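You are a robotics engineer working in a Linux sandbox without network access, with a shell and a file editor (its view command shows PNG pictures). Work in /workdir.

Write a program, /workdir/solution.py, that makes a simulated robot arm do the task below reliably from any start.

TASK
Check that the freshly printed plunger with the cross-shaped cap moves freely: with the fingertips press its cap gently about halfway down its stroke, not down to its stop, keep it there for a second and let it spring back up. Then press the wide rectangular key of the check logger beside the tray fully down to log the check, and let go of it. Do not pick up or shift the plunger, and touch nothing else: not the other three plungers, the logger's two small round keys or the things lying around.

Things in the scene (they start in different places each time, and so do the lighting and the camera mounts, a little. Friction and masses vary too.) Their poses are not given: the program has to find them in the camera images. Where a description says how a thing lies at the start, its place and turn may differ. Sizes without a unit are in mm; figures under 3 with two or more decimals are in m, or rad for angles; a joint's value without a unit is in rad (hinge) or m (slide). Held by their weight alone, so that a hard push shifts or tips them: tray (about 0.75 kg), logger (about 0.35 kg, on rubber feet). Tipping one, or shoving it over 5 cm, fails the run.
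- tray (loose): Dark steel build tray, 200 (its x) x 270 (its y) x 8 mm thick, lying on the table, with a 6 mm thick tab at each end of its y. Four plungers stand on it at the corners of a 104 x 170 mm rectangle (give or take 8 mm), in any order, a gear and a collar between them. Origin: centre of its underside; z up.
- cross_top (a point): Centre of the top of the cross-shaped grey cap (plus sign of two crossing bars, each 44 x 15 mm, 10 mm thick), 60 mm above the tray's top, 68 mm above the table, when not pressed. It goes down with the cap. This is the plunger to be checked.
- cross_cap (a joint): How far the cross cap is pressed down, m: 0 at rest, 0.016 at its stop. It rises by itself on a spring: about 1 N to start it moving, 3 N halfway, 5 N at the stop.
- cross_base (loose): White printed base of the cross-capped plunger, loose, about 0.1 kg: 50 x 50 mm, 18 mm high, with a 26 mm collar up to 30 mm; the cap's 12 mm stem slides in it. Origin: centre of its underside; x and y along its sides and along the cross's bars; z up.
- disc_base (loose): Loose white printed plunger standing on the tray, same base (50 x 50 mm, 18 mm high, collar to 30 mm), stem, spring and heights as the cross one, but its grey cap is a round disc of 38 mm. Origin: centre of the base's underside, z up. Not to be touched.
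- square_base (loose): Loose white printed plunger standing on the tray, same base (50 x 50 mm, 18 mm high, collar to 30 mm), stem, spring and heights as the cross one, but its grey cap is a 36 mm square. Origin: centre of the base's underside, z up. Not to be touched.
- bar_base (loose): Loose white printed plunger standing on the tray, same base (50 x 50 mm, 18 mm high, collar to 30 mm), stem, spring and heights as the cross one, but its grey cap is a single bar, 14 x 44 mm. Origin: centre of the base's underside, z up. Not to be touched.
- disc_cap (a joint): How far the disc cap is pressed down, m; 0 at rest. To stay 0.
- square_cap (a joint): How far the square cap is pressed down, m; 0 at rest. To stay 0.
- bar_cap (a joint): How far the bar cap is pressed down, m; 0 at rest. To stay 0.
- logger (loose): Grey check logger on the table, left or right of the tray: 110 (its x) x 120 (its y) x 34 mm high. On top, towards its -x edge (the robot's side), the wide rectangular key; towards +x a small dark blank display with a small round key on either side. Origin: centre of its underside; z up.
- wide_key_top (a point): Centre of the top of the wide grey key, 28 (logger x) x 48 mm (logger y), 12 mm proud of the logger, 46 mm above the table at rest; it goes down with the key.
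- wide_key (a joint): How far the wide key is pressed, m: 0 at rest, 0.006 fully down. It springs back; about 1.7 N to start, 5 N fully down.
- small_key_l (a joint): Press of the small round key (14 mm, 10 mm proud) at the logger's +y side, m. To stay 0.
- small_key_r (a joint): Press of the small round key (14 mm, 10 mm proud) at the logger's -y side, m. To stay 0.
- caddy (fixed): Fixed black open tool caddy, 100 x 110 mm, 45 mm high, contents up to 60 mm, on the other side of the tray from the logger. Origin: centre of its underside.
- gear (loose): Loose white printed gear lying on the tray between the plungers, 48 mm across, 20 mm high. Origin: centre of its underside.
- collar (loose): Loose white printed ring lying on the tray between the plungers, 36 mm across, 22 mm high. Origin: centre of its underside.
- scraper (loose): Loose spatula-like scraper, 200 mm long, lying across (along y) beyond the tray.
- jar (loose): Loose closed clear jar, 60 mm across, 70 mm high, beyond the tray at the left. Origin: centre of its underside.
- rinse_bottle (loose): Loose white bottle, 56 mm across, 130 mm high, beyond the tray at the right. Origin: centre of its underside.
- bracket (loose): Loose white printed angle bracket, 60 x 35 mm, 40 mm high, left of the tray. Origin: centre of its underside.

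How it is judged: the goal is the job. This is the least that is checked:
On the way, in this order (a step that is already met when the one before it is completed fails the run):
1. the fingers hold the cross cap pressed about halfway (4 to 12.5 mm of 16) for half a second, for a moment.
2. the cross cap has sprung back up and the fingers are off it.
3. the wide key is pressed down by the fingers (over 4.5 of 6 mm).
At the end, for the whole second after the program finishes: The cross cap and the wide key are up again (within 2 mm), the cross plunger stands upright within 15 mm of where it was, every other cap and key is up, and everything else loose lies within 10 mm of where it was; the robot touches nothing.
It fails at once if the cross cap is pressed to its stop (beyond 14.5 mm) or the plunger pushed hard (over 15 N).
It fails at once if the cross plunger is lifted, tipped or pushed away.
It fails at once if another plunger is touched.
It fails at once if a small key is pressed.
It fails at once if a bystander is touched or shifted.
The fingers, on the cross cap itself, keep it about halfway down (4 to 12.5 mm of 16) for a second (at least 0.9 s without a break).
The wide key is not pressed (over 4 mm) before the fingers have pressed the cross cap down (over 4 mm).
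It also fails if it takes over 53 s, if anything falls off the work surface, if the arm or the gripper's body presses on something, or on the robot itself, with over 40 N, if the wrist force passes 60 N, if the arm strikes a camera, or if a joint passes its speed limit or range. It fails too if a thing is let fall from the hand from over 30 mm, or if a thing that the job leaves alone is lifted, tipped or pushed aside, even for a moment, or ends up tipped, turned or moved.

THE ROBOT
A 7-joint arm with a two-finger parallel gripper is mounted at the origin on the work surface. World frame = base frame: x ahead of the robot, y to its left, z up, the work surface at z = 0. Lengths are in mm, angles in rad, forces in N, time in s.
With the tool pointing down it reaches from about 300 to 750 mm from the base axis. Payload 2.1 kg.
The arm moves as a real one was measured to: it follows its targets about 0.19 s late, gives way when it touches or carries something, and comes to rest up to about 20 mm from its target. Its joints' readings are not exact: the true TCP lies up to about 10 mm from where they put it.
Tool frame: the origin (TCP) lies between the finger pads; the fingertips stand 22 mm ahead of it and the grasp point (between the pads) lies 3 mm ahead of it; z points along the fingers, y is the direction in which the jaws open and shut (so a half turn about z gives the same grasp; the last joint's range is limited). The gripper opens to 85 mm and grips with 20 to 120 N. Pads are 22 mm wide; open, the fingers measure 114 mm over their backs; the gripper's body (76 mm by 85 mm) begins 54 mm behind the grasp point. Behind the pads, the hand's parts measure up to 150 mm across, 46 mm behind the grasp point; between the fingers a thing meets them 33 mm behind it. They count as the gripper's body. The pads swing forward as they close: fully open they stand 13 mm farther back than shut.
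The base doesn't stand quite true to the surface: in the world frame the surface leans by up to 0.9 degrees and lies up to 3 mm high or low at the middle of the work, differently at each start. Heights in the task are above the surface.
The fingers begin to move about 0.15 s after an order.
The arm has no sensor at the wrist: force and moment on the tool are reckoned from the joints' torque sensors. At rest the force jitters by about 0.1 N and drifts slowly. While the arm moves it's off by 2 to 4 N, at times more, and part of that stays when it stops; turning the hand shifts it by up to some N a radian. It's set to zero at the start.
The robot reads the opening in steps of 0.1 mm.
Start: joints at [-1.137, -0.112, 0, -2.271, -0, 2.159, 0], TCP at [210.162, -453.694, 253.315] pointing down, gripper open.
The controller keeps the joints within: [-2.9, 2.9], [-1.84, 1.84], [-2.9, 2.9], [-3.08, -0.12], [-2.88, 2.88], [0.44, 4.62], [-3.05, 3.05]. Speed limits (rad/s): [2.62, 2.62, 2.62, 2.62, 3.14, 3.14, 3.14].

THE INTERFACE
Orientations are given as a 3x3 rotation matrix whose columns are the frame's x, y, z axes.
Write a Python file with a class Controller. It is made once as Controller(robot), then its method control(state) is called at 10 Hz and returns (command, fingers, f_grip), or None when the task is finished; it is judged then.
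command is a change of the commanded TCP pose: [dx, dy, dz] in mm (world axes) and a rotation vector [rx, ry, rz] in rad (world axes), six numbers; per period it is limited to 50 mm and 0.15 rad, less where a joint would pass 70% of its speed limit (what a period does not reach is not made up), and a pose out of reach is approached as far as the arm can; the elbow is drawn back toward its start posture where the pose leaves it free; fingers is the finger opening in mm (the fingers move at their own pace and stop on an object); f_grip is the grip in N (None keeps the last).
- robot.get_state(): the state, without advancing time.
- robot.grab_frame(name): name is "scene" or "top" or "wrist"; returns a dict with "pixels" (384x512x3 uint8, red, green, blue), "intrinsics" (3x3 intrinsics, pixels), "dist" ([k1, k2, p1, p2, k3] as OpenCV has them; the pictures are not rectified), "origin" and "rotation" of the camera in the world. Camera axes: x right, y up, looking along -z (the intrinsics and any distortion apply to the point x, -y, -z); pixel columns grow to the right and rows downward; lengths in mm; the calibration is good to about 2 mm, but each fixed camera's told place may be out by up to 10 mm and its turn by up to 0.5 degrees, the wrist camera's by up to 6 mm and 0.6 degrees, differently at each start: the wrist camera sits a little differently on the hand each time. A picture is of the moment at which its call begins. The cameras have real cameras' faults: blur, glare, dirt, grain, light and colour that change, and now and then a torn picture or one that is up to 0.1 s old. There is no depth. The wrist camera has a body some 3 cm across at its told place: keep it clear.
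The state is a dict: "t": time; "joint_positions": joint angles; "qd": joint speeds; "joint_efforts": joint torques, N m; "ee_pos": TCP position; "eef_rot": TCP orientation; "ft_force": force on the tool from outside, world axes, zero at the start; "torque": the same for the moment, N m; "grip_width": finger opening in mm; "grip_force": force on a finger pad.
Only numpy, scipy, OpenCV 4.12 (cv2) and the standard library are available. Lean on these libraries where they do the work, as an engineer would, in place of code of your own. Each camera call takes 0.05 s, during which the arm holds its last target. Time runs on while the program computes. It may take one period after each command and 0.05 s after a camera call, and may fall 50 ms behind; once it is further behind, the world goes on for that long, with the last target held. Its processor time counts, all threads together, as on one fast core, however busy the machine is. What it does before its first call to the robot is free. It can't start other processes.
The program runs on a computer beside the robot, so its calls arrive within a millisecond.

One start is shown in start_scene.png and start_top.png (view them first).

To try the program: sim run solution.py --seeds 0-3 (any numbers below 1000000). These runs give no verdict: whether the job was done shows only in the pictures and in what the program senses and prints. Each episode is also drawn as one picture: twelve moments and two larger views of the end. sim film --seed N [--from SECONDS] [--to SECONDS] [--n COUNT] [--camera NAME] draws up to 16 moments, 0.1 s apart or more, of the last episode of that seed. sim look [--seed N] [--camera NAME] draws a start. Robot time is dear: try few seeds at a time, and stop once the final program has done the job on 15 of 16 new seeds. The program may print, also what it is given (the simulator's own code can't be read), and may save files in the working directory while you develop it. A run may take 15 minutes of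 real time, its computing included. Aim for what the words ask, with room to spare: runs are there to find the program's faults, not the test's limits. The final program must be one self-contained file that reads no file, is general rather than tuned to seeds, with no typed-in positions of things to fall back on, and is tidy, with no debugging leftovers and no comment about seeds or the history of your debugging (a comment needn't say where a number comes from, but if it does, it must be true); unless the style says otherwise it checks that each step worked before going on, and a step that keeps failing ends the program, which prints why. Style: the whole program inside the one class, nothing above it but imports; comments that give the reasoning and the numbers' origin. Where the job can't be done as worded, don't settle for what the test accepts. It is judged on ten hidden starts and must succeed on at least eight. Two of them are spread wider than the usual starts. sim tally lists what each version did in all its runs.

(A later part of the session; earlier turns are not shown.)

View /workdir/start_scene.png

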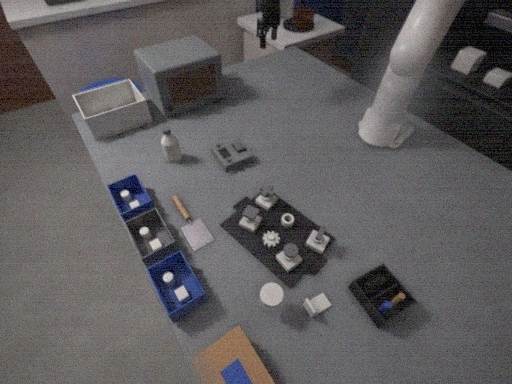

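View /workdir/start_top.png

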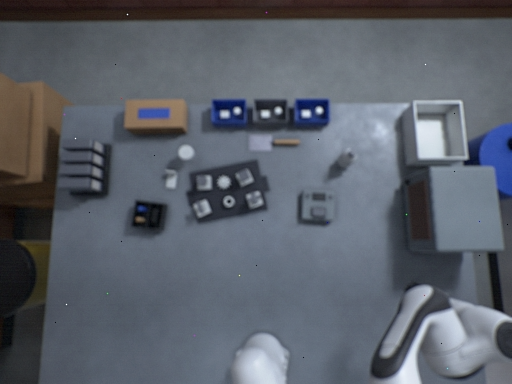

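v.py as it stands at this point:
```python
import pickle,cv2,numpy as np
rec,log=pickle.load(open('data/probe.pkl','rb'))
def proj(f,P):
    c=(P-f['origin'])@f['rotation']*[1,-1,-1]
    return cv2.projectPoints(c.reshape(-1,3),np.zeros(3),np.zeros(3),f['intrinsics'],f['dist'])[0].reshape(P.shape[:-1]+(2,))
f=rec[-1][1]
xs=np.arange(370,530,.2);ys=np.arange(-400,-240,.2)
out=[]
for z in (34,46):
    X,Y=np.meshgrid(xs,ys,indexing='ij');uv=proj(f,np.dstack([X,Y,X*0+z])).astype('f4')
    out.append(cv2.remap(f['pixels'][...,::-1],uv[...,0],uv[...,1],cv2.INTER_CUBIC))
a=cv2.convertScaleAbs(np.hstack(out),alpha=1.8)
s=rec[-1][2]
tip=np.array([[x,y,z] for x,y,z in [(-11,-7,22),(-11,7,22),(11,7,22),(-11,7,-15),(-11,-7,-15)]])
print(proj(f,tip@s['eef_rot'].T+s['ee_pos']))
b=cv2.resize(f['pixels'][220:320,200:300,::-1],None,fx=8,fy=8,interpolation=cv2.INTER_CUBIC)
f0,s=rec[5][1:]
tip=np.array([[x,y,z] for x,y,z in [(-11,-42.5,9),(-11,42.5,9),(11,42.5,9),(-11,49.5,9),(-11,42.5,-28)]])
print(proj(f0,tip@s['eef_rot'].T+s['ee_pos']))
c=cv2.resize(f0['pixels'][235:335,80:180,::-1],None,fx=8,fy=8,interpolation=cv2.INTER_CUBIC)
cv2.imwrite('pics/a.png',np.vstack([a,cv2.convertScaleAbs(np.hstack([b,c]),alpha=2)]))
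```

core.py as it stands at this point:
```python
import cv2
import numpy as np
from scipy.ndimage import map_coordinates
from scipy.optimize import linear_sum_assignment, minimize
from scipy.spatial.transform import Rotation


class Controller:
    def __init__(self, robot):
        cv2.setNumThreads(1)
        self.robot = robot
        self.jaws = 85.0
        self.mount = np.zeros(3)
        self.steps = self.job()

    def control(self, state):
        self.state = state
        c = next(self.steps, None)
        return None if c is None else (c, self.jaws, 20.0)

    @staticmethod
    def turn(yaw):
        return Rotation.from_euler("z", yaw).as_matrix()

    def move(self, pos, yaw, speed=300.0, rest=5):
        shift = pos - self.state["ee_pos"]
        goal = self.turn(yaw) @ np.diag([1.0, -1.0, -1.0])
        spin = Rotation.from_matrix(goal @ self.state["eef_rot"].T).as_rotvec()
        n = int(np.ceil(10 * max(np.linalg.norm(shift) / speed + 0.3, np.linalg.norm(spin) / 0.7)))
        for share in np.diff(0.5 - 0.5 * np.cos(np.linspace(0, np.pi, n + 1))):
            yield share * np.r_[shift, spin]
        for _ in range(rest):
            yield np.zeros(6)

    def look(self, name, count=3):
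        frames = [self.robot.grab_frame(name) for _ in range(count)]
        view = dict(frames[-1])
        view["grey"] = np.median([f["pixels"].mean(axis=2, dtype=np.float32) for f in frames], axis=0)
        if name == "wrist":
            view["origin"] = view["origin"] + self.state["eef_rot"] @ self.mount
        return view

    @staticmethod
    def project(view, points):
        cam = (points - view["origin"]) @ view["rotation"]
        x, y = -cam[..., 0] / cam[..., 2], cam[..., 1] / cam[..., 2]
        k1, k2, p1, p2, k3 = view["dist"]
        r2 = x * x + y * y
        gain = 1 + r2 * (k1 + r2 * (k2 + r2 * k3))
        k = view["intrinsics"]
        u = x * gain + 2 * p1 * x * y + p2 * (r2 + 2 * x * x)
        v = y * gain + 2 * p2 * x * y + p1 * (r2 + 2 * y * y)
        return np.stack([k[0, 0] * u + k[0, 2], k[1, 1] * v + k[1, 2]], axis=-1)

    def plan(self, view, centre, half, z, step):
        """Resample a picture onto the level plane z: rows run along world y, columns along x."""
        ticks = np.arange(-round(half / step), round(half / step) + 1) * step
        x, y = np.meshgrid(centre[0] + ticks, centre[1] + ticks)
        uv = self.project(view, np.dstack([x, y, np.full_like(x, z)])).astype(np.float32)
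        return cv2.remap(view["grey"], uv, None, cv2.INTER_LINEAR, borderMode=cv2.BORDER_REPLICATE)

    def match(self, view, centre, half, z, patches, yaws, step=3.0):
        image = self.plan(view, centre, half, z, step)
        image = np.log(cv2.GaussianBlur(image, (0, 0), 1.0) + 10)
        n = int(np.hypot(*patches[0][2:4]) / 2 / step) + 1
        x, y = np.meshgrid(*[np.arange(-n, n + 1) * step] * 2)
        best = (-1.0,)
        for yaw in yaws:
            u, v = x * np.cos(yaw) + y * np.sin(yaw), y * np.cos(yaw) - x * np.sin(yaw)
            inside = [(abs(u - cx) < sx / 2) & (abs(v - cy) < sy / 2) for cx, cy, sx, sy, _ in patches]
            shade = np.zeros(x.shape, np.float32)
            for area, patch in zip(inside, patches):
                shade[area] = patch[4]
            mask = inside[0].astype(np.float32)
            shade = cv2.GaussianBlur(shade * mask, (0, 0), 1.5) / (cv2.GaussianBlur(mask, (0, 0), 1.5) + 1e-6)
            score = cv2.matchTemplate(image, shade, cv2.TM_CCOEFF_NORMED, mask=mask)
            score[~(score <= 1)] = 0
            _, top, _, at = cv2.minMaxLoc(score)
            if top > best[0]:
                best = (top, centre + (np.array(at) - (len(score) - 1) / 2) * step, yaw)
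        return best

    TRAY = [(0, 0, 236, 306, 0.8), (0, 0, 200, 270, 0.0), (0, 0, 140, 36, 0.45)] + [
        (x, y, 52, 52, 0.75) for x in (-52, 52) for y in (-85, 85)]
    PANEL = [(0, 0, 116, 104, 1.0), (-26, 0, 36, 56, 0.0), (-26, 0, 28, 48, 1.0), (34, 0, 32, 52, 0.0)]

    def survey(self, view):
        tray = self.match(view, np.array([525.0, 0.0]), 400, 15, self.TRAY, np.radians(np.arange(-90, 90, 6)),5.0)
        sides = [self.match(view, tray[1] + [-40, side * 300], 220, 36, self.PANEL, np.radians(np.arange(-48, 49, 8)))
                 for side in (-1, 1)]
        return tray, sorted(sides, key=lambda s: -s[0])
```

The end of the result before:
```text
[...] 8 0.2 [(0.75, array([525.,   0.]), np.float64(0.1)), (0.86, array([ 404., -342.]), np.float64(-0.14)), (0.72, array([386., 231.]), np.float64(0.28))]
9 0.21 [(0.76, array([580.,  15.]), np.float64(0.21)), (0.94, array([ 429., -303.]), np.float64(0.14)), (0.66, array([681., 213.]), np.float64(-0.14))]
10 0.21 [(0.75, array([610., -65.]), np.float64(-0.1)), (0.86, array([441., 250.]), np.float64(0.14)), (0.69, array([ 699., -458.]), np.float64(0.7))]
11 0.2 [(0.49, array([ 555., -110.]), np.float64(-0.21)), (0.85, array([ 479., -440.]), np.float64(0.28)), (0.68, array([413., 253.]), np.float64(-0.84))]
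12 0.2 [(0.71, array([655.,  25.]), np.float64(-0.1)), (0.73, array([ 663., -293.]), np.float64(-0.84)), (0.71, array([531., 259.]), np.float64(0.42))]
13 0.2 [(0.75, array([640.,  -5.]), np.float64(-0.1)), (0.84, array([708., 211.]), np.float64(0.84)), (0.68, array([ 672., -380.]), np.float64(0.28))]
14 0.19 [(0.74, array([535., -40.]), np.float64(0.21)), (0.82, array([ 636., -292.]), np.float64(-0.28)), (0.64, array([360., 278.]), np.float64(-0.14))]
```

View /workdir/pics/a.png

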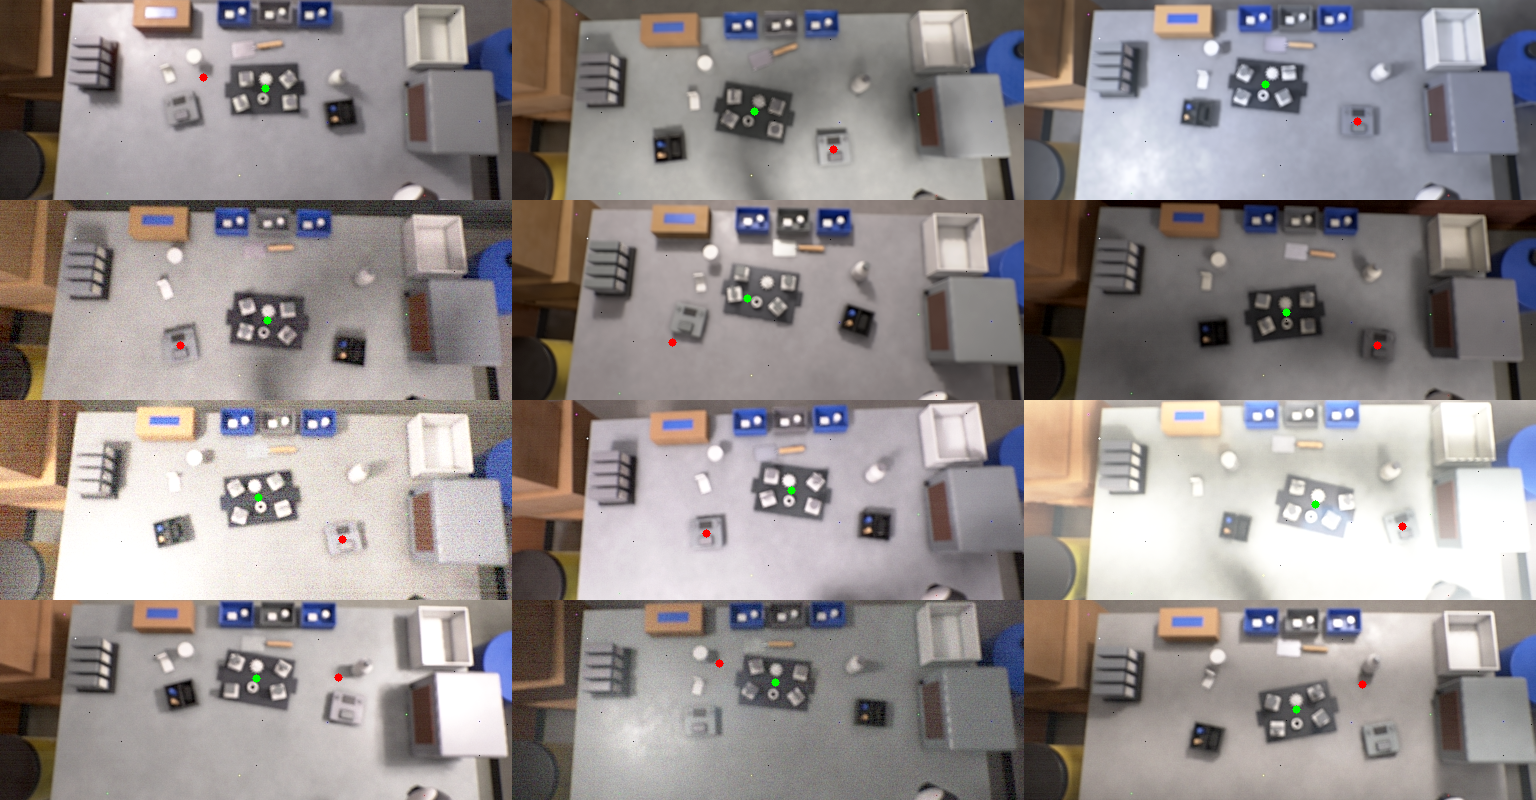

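```bash
cd /workdir; cat > rec.py <<'E'

import pickle,zlib
np.set_printoptions(precision=2,suppress=True,linewidth=200)
_Base=Controller
class Spy:
    def __init__(s,r): s.r=r; s.frames=[]; s.tag=''
    def get_state(s): return s.r.get_state()
    def grab_frame(s,n):
        st=s.r.get_state(); f=s.r.grab_frame(n); s.frames.append((n,f,st,s.tag)); return f
class Controller(_Base):
    def __init__(s,r):
        s.spy=Spy(r); s.log=[]; super().__init__(s.spy)
    def control(s,st):
        try: out=super().control(st)
        except Exception:
            import traceback; print(traceback.format_exc()); out=None
        s.log.append((st,out))
        if out is None or st['t']>52:
            name='data/r%05d.pkl'%(zlib.crc32(s.spy.frames[0][1]['origin'].tobytes())%100000)
            pickle.dump((s.spy.frames,s.log),open(name,'wb')); print(name); return None
        return out
E
cat > p2.py <<'E'

    def job(self):
        top=self.look('top'); self.look('scene'); self.look('wrist')
        sc,c,yaw=self.match(top, np.array([525.0, 0.0]), 400, 15, self.TRAY, np.radians(np.arange(-42, 43, 6)),5.0)
        dark=[cv2.blur(self.plan(top,c+[-80,s*310],130,30,5.),(16,16)).min() for s in (-1,1)]
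        side=-1 if dark[0]>dark[1] else 1
        print(sc,c,yaw,dark)
        self.spy.tag='tray'
        yield from self.move(np.r_[c+[30,0],240],0); self.look('wrist')
        self.spy.tag='logger'
        yield from self.move(np.r_[c+[-70,side*300],300],0); self.look('wrist')
        self.jaws=0
        self.spy.tag='shut'
        yield from self.move(np.r_[c+[-70,side*300],200],0); self.look('wrist')
        p=self.state['ee_pos'].copy()
        for i in range(30):
            yield np.r_[0,0,-.6,0,0,0]
        for i in range(6): yield np.zeros(6)
E
cat core.py p2.py rec.py > dev.py; sim run dev.py --seeds 7-9; sim run dev.py --seeds 11-12
```

```text
seed 7: ran (12.0 s)
  peaks (forces smoothed over 0.04 s; joint_speed as a share of its limit): {'wrist_N': 1.35, 'joint_speed': 0.25}
  printed:
    0.46941161155700684 [610.  75.] -0.20943951023931956 [np.float32(34.355103), np.float32(100.828545)]
    data/r00712.pkl
seed 8: ran (11.6 s)
  peaks (forces smoothed over 0.04 s; joint_speed as a share of its limit): {'wrist_N': 1.35, 'joint_speed': 0.21}
  printed:
    0.7576853036880493 [520.   5.] 0.10471975511965978 [np.float32(63.468357), np.float32(12.143569)]
    data/r01151.pkl
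seed 9: ran (11.9 s)
  peaks (forces smoothed over 0.04 s; joint_speed as a share of its limit): {'wrist_N': 1.3, 'joint_speed': 0.23}
  printed:
    0.7448530197143555 [600.  35.] 0.20943951023931956 [np.float32(186.54008), np.float32(109.014854)]
    data/r02918.pkl
seed 7 drawn, picture: /workdir/pics/film_4_7.png
seed 8 drawn, picture: /workdir/pics/film_4_8.png
seed 9 drawn, picture: /workdir/pics/film_4_9.png
3 run
seed 11: ran (11.4 s)
  peaks (forces smoothed over 0.04 s; joint_speed as a share of its limit): {'wrist_N': 1.3, 'joint_speed': 0.21}
  printed:
    0.5366865992546082 [525. -85.] -0.20943951023931956 [np.float32(188.4221), np.float32(127.58631)]
    data/r16103.pkl
seed 12: ran (12.0 s)
  peaks (forces smoothed over 0.04 s; joint_speed as a share of its limit): {'wrist_N': 1.34, 'joint_speed': 0.27}
  printed:
    0.6989516019821167 [640.  45.] -0.10471975511965978 [np.float32(122.74506), np.float32(43.722218)]
    data/r69513.pkl
seed 11 drawn, picture: /workdir/pics/film_6_11.png
seed 12 drawn, picture: /workdir/pics/film_6_12.png
2 run
```

```bash
cd /workdir; cat > v.py <<'E'
import pickle,cv2,numpy as np,glob
np.set_printoptions(precision=2,suppress=True,linewidth=200)
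rows=[]
for p in sorted(glob.glob('data/r*.pkl')):
    fr,log=pickle.load(open(p,'rb'))
    rows.append(np.hstack([fr[i][1]['pixels'][...,::-1] for i in (3,9,12,15)]))
    n,f,s,_=fr[9];print((f['origin']-s['ee_pos'])@s['eef_rot'],f['intrinsics'].ravel(),f['dist'])
    print(np.array([np.r_[s['ee_pos']-log[-38][0]['ee_pos'],s['ft_force']] for s,_ in log[-38::2]]))
cv2.imwrite('pics/a.png',np.vstack(rows))
E
python3 v.py
```

View /workdir/pics/a.png

```text
[ -77.49    1.76 -120.23] [338.35   0.   255.18   0.   338.35 186.59   0.     0.     1.  ] [0.02 0.   0.   0.   0.  ]
[[  0.     0.     0.    -0.11   0.85   0.65]
 [ -0.04   0.4   -0.51  -0.81   0.46   1.05]
 [  0.17   0.33  -0.71  -1.05   1.11   1.54]
 [  0.27   0.46  -0.99  -0.94   0.94   1.55]
 [  0.33   0.64  -1.26  -0.64   1.47   1.94]
 [  0.43   0.76  -1.47  -0.95   1.01   1.33]
 [  0.56   0.84  -1.65  -1.19   0.28   0.33]
 [  0.53   0.89  -2.14  -0.79  -0.12   0.51]
 [  0.3    0.78  -3.11  -0.68  -1.2    1.12]
 [  0.08   0.66  -4.07  -0.98  -0.01   0.06]
 [ -0.14   0.54  -4.99  -1.07   1.13  -0.21]
 [ -0.37   0.45  -5.91  -1.42   1.56  -0.01]
 [ -0.58   0.28  -6.81  -2.     0.79  -0.64]
 [ -0.78   0.13  -7.71  -2.16   2.23   0.83]
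 [ -0.99  -0.05  -8.6   -2.32   0.66   0.86]
 [ -1.22  -0.21  -9.49  -1.46   1.11   1.3 ]
 [ -1.41  -0.34 -10.38  -1.87   0.86  -0.35]
 [ -1.5   -0.41 -10.99  -1.65   0.93  -0.19]
 [ -1.47  -0.4  -11.03  -1.54   1.3   -0.26]]
[ -77.32    1.82 -120.22] [338.35   0.   255.18   0.   338.35 186.59   0.     0.     1.  ] [0.02 0.   0.   0.   0.  ]
[[  0.     0.     0.     4.16   1.65  -0.39]
 [  0.04  -0.2    0.04   4.09   0.77  -0.59]
 [  0.15  -0.25   0.07   4.35   1.04  -0.66]
 [  0.3   -0.31   0.11   4.11   1.05  -0.81]
 [  0.46  -0.4    0.17   3.87   0.28  -0.55]
 [  0.56  -0.46   0.12   4.12   0.75   0.06]
 [  0.37  -0.32  -0.54   3.6    0.85   0.42]
 [  0.08  -0.09  -1.38   3.94   0.57   0.31]
 [ -0.2    0.09  -2.18   3.79  -0.63   0.5 ]
 [ -0.37   0.23  -3.12   4.18   0.21  -0.07]
 [ -0.4    0.26  -4.32   3.04  -0.1    0.52]
 [ -0.39   0.26  -5.55   3.58   1.     0.7 ]
 [ -0.38   0.25  -6.74   4.83   1.41   0.27]
 [ -0.38   0.24  -7.94   4.58   0.55  -0.11]
 [ -0.37   0.25  -9.13   4.1    1.5   -0.24]
 [ -0.37   0.25 -10.32   3.45   2.53  -1.2 ]
 [ -0.37   0.26 -11.51   3.62   1.06   0.45]
 [ -0.36   0.25 -12.17   3.45   1.63  -0.2 ]
 [ -0.34   0.25 -12.19   3.15   1.49  -0.02]]
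[ -77.31    1.82 -120.22] [338.35   0.   255.18   0.   338.35 186.59   0.     0.     1.  ] [0.02 0.   0.   0.   0.  ]
[[  0.     0.     0.    -0.81   1.6   -1.79]
 [  0.15  -0.04   0.04  -1.09   1.15  -1.54]
 [  0.26  -0.07   0.09  -1.05   1.46  -1.95]
 [  0.38  -0.15   0.14  -1.08   1.11  -1.97]
 [  0.51  -0.21   0.17  -0.86   1.32  -1.6 ]
 [  0.56  -0.26   0.03  -0.98   1.41  -1.91]
 [  0.3   -0.14  -0.73  -1.07   0.2   -2.27]
 [ -0.03  -0.01  -1.6   -1.86   1.15  -2.22]
 [ -0.32   0.12  -2.45  -2.25   0.7   -1.9 ]
 [ -0.6    0.26  -3.26  -2.07   2.    -1.8 ]
 [ -0.84   0.36  -4.16  -0.55   1.88  -1.47]
 [ -0.93   0.41  -5.33  -1.05   1.52  -1.18]
 [ -0.92   0.39  -6.56  -0.86   1.38  -0.83]
 [ -0.92   0.39  -7.77  -0.21   0.89  -1.06]
 [ -0.92   0.37  -8.95  -1.35   0.27  -0.26]
 [ -0.92   0.37 -10.14  -0.77   0.74   0.13]
 [ -0.91   0.38 -11.32  -1.24   0.91  -1.55]
 [ -0.93   0.37 -12.    -1.24   1.16  -1.12]
 [ -0.89   0.35 -12.    -1.25   1.24  -1.19]]
[ -77.31    1.83 -120.23] [338.35   0.   255.18   0.   338.35 186.59   0.     0.     1.  ] [0.02 0.   0.   0.   0.  ]
[[  0.     0.     0.     0.38   0.68   1.3 ]
 [  0.11  -0.1    0.03   0.22   0.68   1.54]
 [  0.23  -0.12   0.07  -0.03   0.57   0.84]
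 [  0.37  -0.17   0.11   0.36   1.29   0.69]
 [  0.51  -0.24   0.14  -0.19   1.31   0.95]
 [  0.64  -0.27   0.11   0.27   1.15   1.27]
 [  0.49  -0.11  -0.54   0.72  -0.38   0.95]
 [  0.24   0.13  -1.41   1.34  -1.07   0.38]
 [  0.03   0.39  -2.27   0.92  -0.72   0.46]
 [ -0.19   0.61  -3.09   2.12  -0.72   0.63]
 [ -0.35   0.8   -3.98   1.47  -1.48   0.74]
 [ -0.4    0.86  -5.14   0.96  -0.64   0.1 ]
 [ -0.38   0.88  -6.38   0.29  -0.04   0.03]
 [ -0.39   0.88  -7.6    0.37  -0.86   0.69]
 [ -0.36   0.91  -8.8    0.6   -1.52   1.32]
 [ -0.34   0.91  -9.98   0.67  -0.02   1.7 ]
 [ -0.33   0.92 -11.17   0.53   0.05   1.18]
 [ -0.32   0.93 -11.83   0.61   1.12   2.41]
 [ -0.28   0.92 -11.84   0.08   1.11   2.32]]
[ -77.31    1.83 -120.22] [338.35   0.   255.18   0.   338.35 186.59   0.     0.     1.  ] [0.02 0.   0.   0.   0.  ]
[[  0.     0.     0.    -0.15  -0.13   1.62]
 [  0.11  -0.17   0.05   0.28   0.04   1.66]
 [  0.17  -0.25   0.07  -0.07  -0.08   1.96]
 [  0.23  -0.41   0.11  -0.08  -0.4    1.96]
 [  0.31  -0.58   0.15  -0.34  -0.55   1.8 ]
 [  0.32  -0.68  -0.02  -0.27  -0.93   2.19]
 [  0.01  -0.64  -0.83   0.05  -1.15   0.71]
 [ -0.32  -0.57  -1.74  -0.86  -1.     0.53]
 [ -0.63  -0.52  -2.6   -0.7    0.32  -0.03]
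 [ -0.93  -0.47  -3.44  -0.88   0.21   0.35]
 [ -1.24  -0.4   -4.3   -1.34   0.68   1.05]
 [ -1.5   -0.34  -5.18  -0.85   0.14   2.26]
 [ -1.58  -0.3   -6.31  -1.06  -0.7    1.54]
 [ -1.58  -0.28  -7.57  -1.05  -1.14   1.14]
 [ -1.57  -0.28  -8.78  -2.01  -1.15   1.53]
 [ -1.56  -0.26  -9.97  -1.68   0.02   0.7 ]
 [ -1.56  -0.27 -11.15  -0.69  -0.05  -0.63]
 [ -1.57  -0.27 -11.81  -0.35  -0.    -0.57]
 [ -1.54  -0.28 -11.82  -0.47   0.1   -0.68]]
```

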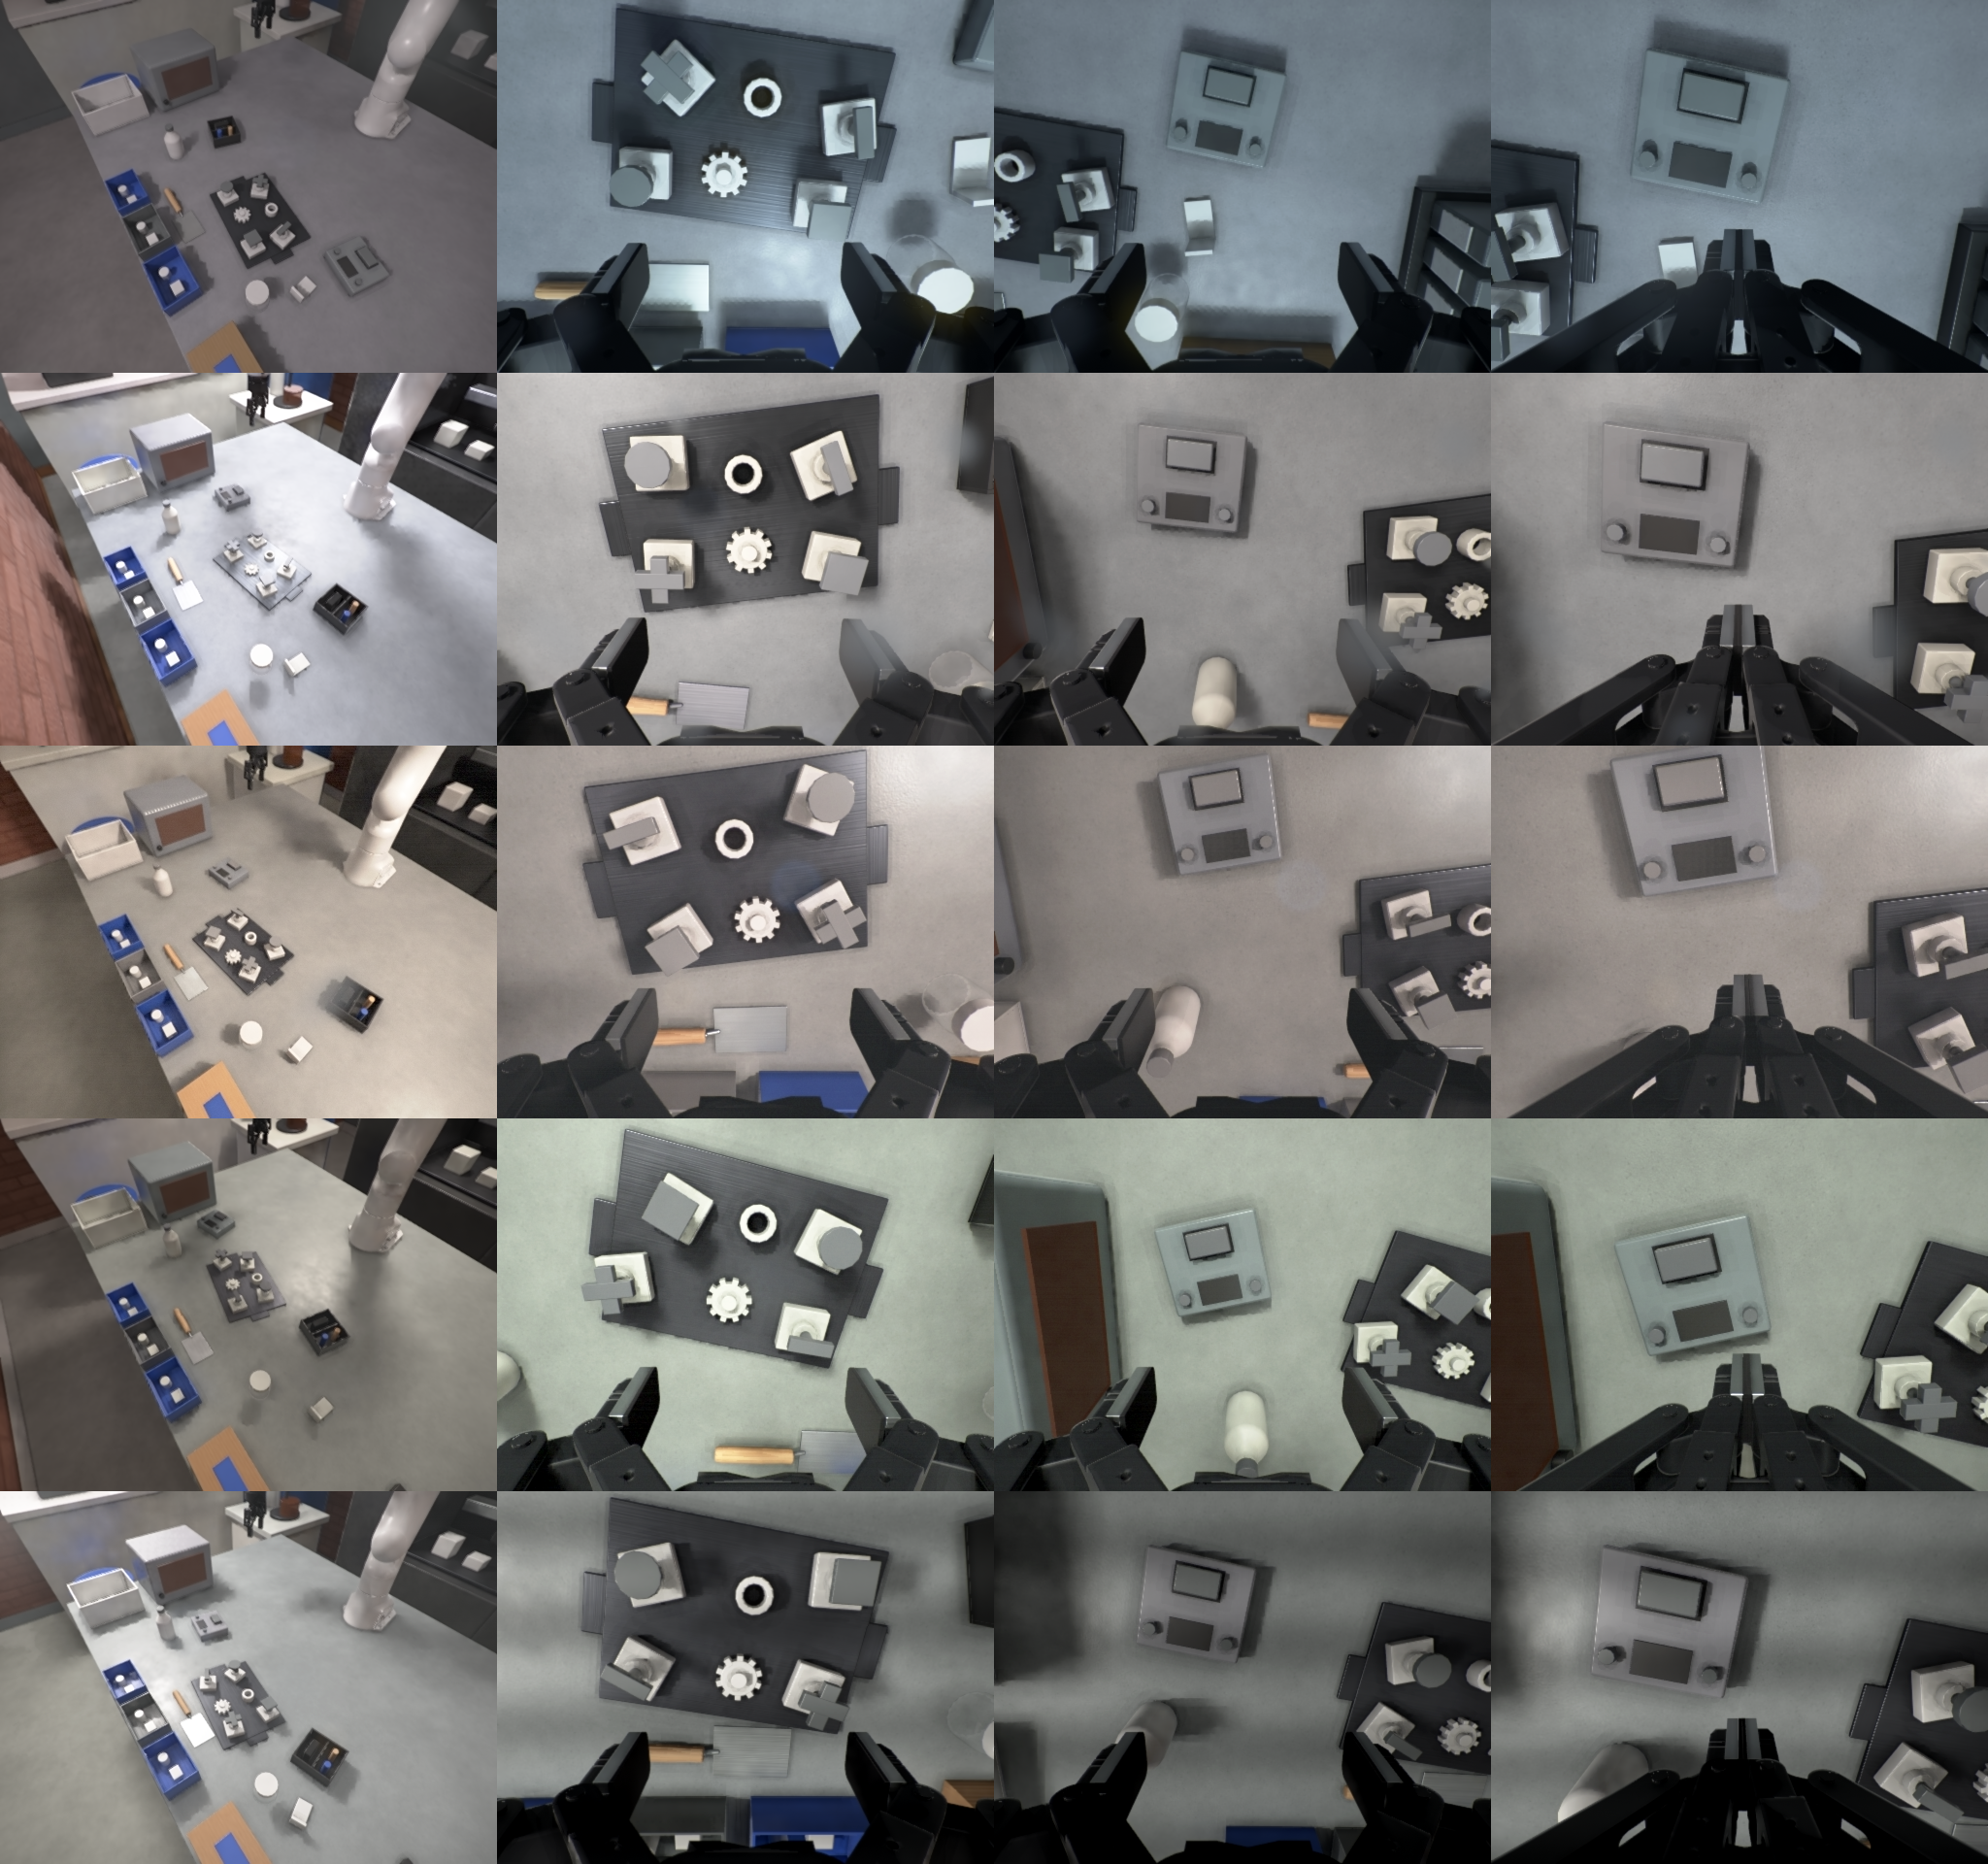

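```bash
cd /workdir; python3 - <<'E'
s=open('core.py').read()
s=s[:s.index('    def match(')]
s=s.replace('linear_sum_assignment, minimize','least_squares, linear_sum_assignment')
s=s.replace('''        view["grey"] = np.median([f["pixels"].mean(axis=2, dtype=np.float32) for f in frames], axis=0)
''','''        grey = np.median([f["pixels"].mean(axis=2, dtype=np.float32) for f in frames], axis=0)
        view["grey"] = cv2.GaussianBlur(np.log(grey + 25), (0, 0), 0.7)
''')
s+='''    @staticmethod
    def chain(corners, spacing=2.0):
        """Edge samples (rows of point, tangent) along a line of 3D corners, leaving the corners out."""
        corners = np.array(corners, float)
        rows = []
        for a, b in zip(corners, corners[1:]):
            length = np.linalg.norm(b - a)
            count = max(1, round(length / spacing) - 1)
            rows += [np.r_[a + (b - a) * (i + 1) / (count + 1), (b - a) / length] for i in range(count)]
        return np.array(rows)

    def loop(self, corners, z):
        return self.chain([(x, y, z) for x, y in corners + corners[:1]])

    def rectangle(self, sx, sy, z, x=0.0):
        return self.loop([(x + i * sx / 2, j * sy / 2) for i, j in ((1, 1), (-1, 1), (-1, -1), (1, -1))], z)

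    @staticmethod
    def circle(diameter, z, x=0.0, y=0.0):
        a = np.linspace(0, 2 * np.pi, round(1.5 * diameter), endpoint=False)
        c, s = np.cos(a), np.sin(a)
        return np.c_[x + c * diameter / 2, y + s * diameter / 2, z + 0 * a, -s, c, 0 * a]

    def cross(self, z):
        arm = [(22, -7.5), (22, 7.5), (7.5, 7.5)]
        for _ in range(9):
            arm.append((-arm[-3][1], arm[-3][0]))
        return self.loop(arm, z)

    def search(self, view, outlines, centre, reach, height, yaws, step):
        size = int(max(np.hypot(*o[:, :2].T).max() for o in outlines) / step) + 2
        span = round(reach / step)
        fields = []
        for outline in outlines:
            image = self.plan(view, centre, (span + size) * step, height + outline[0, 2], step)
            image = cv2.GaussianBlur(image, (0, 0), 0.8)
            g = (cv2.Sobel(image, -1, 1, 0) + 1j * cv2.Sobel(image, -1, 0, 1)) / 8
            field = g * g / (abs(g) ** 2 + 0.025 ** 2)
            fields.append(np.dstack([field.real, field.imag]).astype(np.float32))
        best = (-np.inf, None)
        for yaw in yaws:
            score = 0
            for outline, field in zip(outlines, fields):
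                points = (outline[:, 0] + 1j * outline[:, 1]) * np.exp(1j * yaw) / step
                normals = -((outline[:, 3] + 1j * outline[:, 4]) * np.exp(1j * yaw)) ** 2
                template = np.zeros((2 * size + 1, 2 * size + 1, 2), np.float32)
                at = (np.rint(points.imag).astype(int) + size, np.rint(points.real).astype(int) + size)
                np.add.at(template, at, np.c_[normals.real, normals.imag])
                score = score + cv2.matchTemplate(field, template, cv2.TM_CCORR)
            _, top, _, at = cv2.minMaxLoc(score / sum(map(len, outlines)))
            if top > best[0]:
                best = (top, np.r_[centre[:2] + (np.array(at) - span) * step, height, yaw])
        return best

    def fit(self, view, place, guess, slack, reaches=(4.0, 2.5, 1.5)):
        pose = np.array(guess, float)
        for reach in reaches:
            edges = place(pose)
            uv = self.project(view, edges[:, :3])
            along = self.project(view, edges[:, :3] + edges[:, 3:]) - uv
            normal = along[:, ::-1] * [1, -1] / np.linalg.norm(along, axis=1, keepdims=True)
            ticks = np.arange(-reach - 0.75, reach + 0.76, 0.25)
            at = uv[:, None] + ticks[:, None] * normal[:, None]
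            profile = map_coordinates(view["grey"], [at[..., 1], at[..., 0]], order=1, mode="nearest")
            slope = abs(profile[:, 4:] - profile[:, :-4])
            peaks = (slope[:, 1:-1] >= slope[:, 2:]) & (slope[:, 1:-1] > slope[:, :-2])
            ticks = ticks[3:-3]
            merit = peaks * np.sqrt(slope[:, 1:-1]) * np.exp(-0.5 * (ticks / reach) ** 2)
            pick = merit.argmax(axis=1)
            strength = (peaks * slope[:, 1:-1])[np.arange(len(pick)), pick]
            weight = strength / np.hypot(strength, 0.04)
            seen = uv + ticks[pick, None] * normal

            def misses(p):
                return ((self.project(view, place(p)[:, :3]) - seen) * normal).sum(axis=1)

            pose = least_squares(lambda p: np.r_[weight * np.arcsinh(2 * misses(p)), (p - guess) / slack],
                                 pose, method="lm", x_scale=slack, xtol=1e-3, ftol=1e-3).x
        return pose, (strength > 0.02) & (abs(misses(pose)) < 1.0)

    def calibrate(self, view, state):
        hand, tcp = state["eef_rot"], state["ee_pos"]
        inner = state["grip_width"] / 2
        pads = [self.chain([(-11, s * (inner + 7), -3), (-11, s * (inner + 7), 9), (-11, s * inner, 9),
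                            (11, s * inner, 9), (11, s * inner, -10)], 1.0) for s in (-1, 1)]
        pads = (np.vstack(pads).reshape(-1, 3) @ hand.T).reshape(-1, 6)
        tips = pads[abs(pads[:, 5]) < 0.5]
        _, guess = max((self.search(view, [tips], tcp[:2], 10, tcp[2] + dz, [0.0], 0.5) for dz in range(-8, 9, 2)),
                       key=lambda found: found[0])
        pose, agree = self.fit(view, lambda p: pads + np.r_[p, 0, 0, 0], guess[:3], np.full(3, 5.0))
        return (tcp - pose) @ hand, agree.mean(), _, pads + np.r_[pose,0,0,0]

    def find_tray(self, view, centre, reach, yaws, step):
        return self.search(view, [self.rectangle(200, 270, 8)], centre, reach, 0.0, yaws, step)

    def find_cross(self, view, tray):
        base = self.rectangle(50, 50, 18)
        quarter = np.radians(np.arange(-45, 45, 6))
        caps = [(self.cross(60), quarter), (self.circle(38, 60), quarter), (self.rectangle(36, 36, 60), quarter),
                (self.rectangle(14, 44, 60), np.r_[quarter, quarter + np.pi / 2])]
        corners = [tray[:2] + self.turn(tray[3])[:2, :2] @ (x, y) for x in (-52, 52) for y in (-85, 85)]
        found = [[self.search(view, [cap, base], corner, 20, 8.0, yaws, 1.0) for corner in corners]
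                 for cap, yaws in caps]
        scores = np.array([[f[0] for f in row] for row in found])
        _, where = linear_sum_assignment(scores, maximize=True)
        return scores, where, found[0][where[0]][1]

    def placed(self, edges, pose):
        edges = (edges.reshape(-1, 3) @ self.turn(pose[3]).T).reshape(-1, 6)
        edges[:, :3] += pose[:3]
        return edges
'''
open('core.py','w').write(s)
E
cat > t2.py <<'E'
import pickle,cv2,numpy as np,time,glob
from core import Controller
np.set_printoptions(precision=2,suppress=True,linewidth=200)
Controller.job=lambda s:None
class Fake:
    def grab_frame(s,n): return s.q.pop(0)
def view(c,fr,i,n=3):
    c.robot.q=[f[1] for f in fr[i:i+n]];c.state=fr[i][2];return c.look(fr[i][0],n)
def draw(c,v,edges,k=3,ok=None,half=(100,130)):
    im=cv2.resize(v['pixels'][...,::-1],None,fx=k,fy=k,interpolation=cv2.INTER_CUBIC);uv=(c.project(v,edges[:,:3])+.5)*k-.5
    for j,p in enumerate(uv): cv2.circle(im,tuple(np.rint(p).astype(int)),1,(0,255,0) if ok is None or ok[j] else (0,0,255),-1)
    m=(uv.max(0)+uv.min(0))/2
    return cv2.getRectSubPix(im,(half[1]*2,half[0]*2),tuple(m))
if __name__=='__main__':
  rows=[]
  for p in sorted(glob.glob('data/r*.pkl')):
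    fr,log=pickle.load(open(p,'rb'));c=Controller(Fake());t=time.time()
    for i in (12,9,6):
        v=view(c,fr,i);m,a,sc,e=c.calibrate(v,c.state);print(m,a,sc)
    c.mount=m;ims=[draw(c,v,e,3,half=(150,380))]
    v=view(c,fr,15);print('shut tip',c.project(v,c.state['ee_pos']+np.array([[-11,7,22],[-11,-7,22]])@c.state['eef_rot'].T).ravel())
    ims.append(draw(c,v,c.state['ee_pos']+np.array([[-11,7,22],[-11,-7,22]])@c.state['eef_rot'].T,6,half=(150,150)))
    t=time.time()
    for i in (3,0):
        sc,tr=c.find_tray(view(c,fr,i),np.array([525.,0]),250,np.radians(np.arange(-45,46,3)),4.);print(sc,tr,time.time()-t)
    v=view(c,fr,9);sc,tr=c.find_tray(v,tr,40,tr[3]+np.radians(np.arange(-6,7,1.5)),2.);print(sc,tr,time.time()-t)
    sc,wh,pose=c.find_cross(v,tr);print(sc,wh,pose,time.time()-t)
    ims.append(draw(c,v,c.placed(np.vstack([c.cross(60),c.rectangle(50,50,18)]),pose),half=(150,150)))
    panel=np.vstack([c.rectangle(36,56,34,-26),c.rectangle(32,52,34,34),c.rectangle(110,120,34)])
    v=view(c,fr,12);side=np.sign(c.state['ee_pos'][1]-tr[1])
    sc,pose=c.search(v,[panel],tr[:2]+[-80,side*300],150,0.,np.radians(np.arange(-48,49,3)),1.5);print('logger',sc,pose,time.time()-t)
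    v=view(c,fr,15)
    def place(p): return c.placed(np.vstack([c.rectangle(p[4],p[5],34,-26),c.rectangle(p[6],p[7],34,p[8]),c.rectangle(p[9],p[10],46,-26),c.rectangle(110,120,34,p[11])]),p)
    ch=c.chain
    c.loop=lambda cs,z: np.vstack([ch([(*a,z),(*b,z)],np.hypot(a[0]-b[0],a[1]-b[1])/20) for a,b in zip(cs,cs[1:]+cs[:1])])
    pose,ok=c.fit(v,place,np.r_[pose,36,56,32,52,34,28,48,0],np.r_[5,5,8,.1,[2]*8],(6,4,2.5,1.5));print(pose,ok.mean())
    ims.append(draw(c,v,place(pose),2,ok,half=(150,170)))
    rows.append(np.hstack(ims))
  cv2.imwrite('pics/a.png',np.vstack(rows))
E
python3 t2.py
```

View /workdir/pics/a.png

```text
[-0.38 -2.13  2.05] 0.6517857142857143 0.9312469363212585
[-0.67 -2.57  1.92] 0.6160714285714286 0.9411553740501404
[-0.12 -2.05  2.6 ] 0.6875 0.9510575532913208
shut tip [239.19 234.23 270.18 234.17]
0.7369343638420105 [601.    76.     0.    -0.16] 0.08508586883544922
0.7389333248138428 [605.    72.     0.    -0.16] 0.16862869262695312
0.5399864315986633 [615.    72.     0.    -0.13] 0.2040386199951172
[[0.68 0.38 0.39 0.3 ]
 [0.56 0.4  0.63 0.46]
 [0.49 0.42 0.5  0.56]
 [0.63 0.48 0.41 0.35]] [0 2 3 1] [560.35   8.51   8.    -0.79] 0.8223423957824707
logger 0.6595342755317688 [505.   345.     0.    -0.21] 0.9625566005706787
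[500.68 346.79  -0.65  -0.2   32.28  55.7   32.55  52.18  33.18  31.01  50.45   2.98] 0.9572368421052632
[-1.78 -2.44  1.74] 0.6875 0.9143569469451904
[-1.87 -2.46  2.  ] 0.7589285714285714 0.9108521342277527
[-1.55 -2.44  1.98] 0.6785714285714286 0.9330178499221802
shut tip [238.82 236.31 269.56 236.29]
0.42254990339279175 [ 753. -116.    0.    0.] 0.08362650871276855
0.7586151361465454 [521.     8.     0.     0.16] 0.1658310890197754
0.7125383019447327 [533.    12.     0.     0.13] 0.20204544067382812
[[0.48 0.56 0.75 0.36]
 [0.76 0.62 0.41 0.53]
 [0.63 0.56 0.36 0.62]
 [0.56 0.72 0.68 0.4 ]] [2 0 3 1] [583.65 -75.49   8.    -0.05] 0.8259406089782715
logger 0.6517671942710876 [ 405.   -351.      0.     -0.16] 0.972304105758667
[ 405.48 -351.05   -6.44   -0.14   35.59   55.5    32.06   52.94   35.03   28.77   49.81    3.15] 0.9210526315789473
[0.55 2.02 2.06] 0.7321428571428571 0.8803399205207825
[-0.6   1.53  2.08] 0.6160714285714286 0.9204009175300598
[0.11 2.05 2.12] 0.7857142857142857 0.9461802840232849
shut tip [248.52 233.01 279.39 233.  ]
0.6591619849205017 [589.    32.     0.     0.16] 0.08543872833251953
0.7637017965316772 [601.    28.     0.     0.16] 0.1698448657989502
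0.675463855266571 [601.    18.     0.     0.13] 0.20582127571105957
[[0.63 0.37 0.32 0.71]
 [0.52 0.66 0.52 0.38]
 [0.54 0.58 0.58 0.39]
 [0.74 0.44 0.36 0.67]] [3 1 2 0] [640.46 115.06   8.     0.58] 0.8134646415710449
logger 0.7131974101066589 [ 443.   -298.5     0.      0.16] 0.9581398963928223
[ 442.62 -297.91   -6.94    0.14   36.12   54.8    31.87   53.01   35.67   30.63   49.86    4.17] 0.9177631578947368
[-4.68  1.3  -1.07] 0.7053571428571429 0.9017996788024902
[-5.26  1.11 -0.81] 0.7142857142857143 0.9473447203636169
[-5.17  1.34 -0.81] 0.6339285714285714 0.9586963653564453
shut tip [247.22 240.71 277.24 240.7 ]
0.6471276879310608 [533.   -88.     0.    -0.21] 0.08540678024291992
0.5767041444778442 [521.   -88.     0.    -0.21] 0.1697559356689453
0.7425532937049866 [539.   -94.     0.    -0.26] 0.20714879035949707
[[0.48 0.51 0.46 0.56]
 [0.73 0.77 0.32 0.56]
 [0.86 0.59 0.33 0.48]
 [0.56 0.55 0.44 0.76]] [2 1 0 3] [ 548.23 -209.56    8.      0.05] 0.8274171352386475
logger 0.749932050704956 [ 448.5  -428.5     0.      0.21] 0.9737725257873535
[ 446.99 -427.1    -2.      0.21   32.51   55.55   31.62   51.65   34.31   28.7    50.01    1.79] 0.9342105263157895
[ 1.83 -0.76  4.35] 0.5714285714285714 0.8827728629112244
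[ 1.1  -1.61  4.64] 0.5892857142857143 0.9386345148086548
[ 2.82 -0.85  4.27] 0.6607142857142857 0.9190297722816467
shut tip [241.93 229.57 273.39 229.55]
0.6311855316162109 [649.    44.     0.    -0.16] 0.08817386627197266
0.7442367076873779 [641.    44.     0.    -0.16] 0.174241304397583
0.641819179058075 [655.    26.     0.    -0.18] 0.21049213409423828
[[0.46 0.43 0.47 0.66]
 [0.67 0.62 0.51 0.43]
 [0.54 0.74 0.54 0.34]
 [0.5  0.48 0.68 0.61]] [3 0 1 2] [717.62 111.1    8.    -0.37] 0.8381428718566895
logger 0.7569530606269836 [ 536.   -314.5     0.     -0.21] 0.9893627166748047
[ 535.9  -313.3    -2.23   -0.21   35.46   55.19   32.49   53.17   34.66   31.01   51.36    1.01] 0.9144736842105263
```

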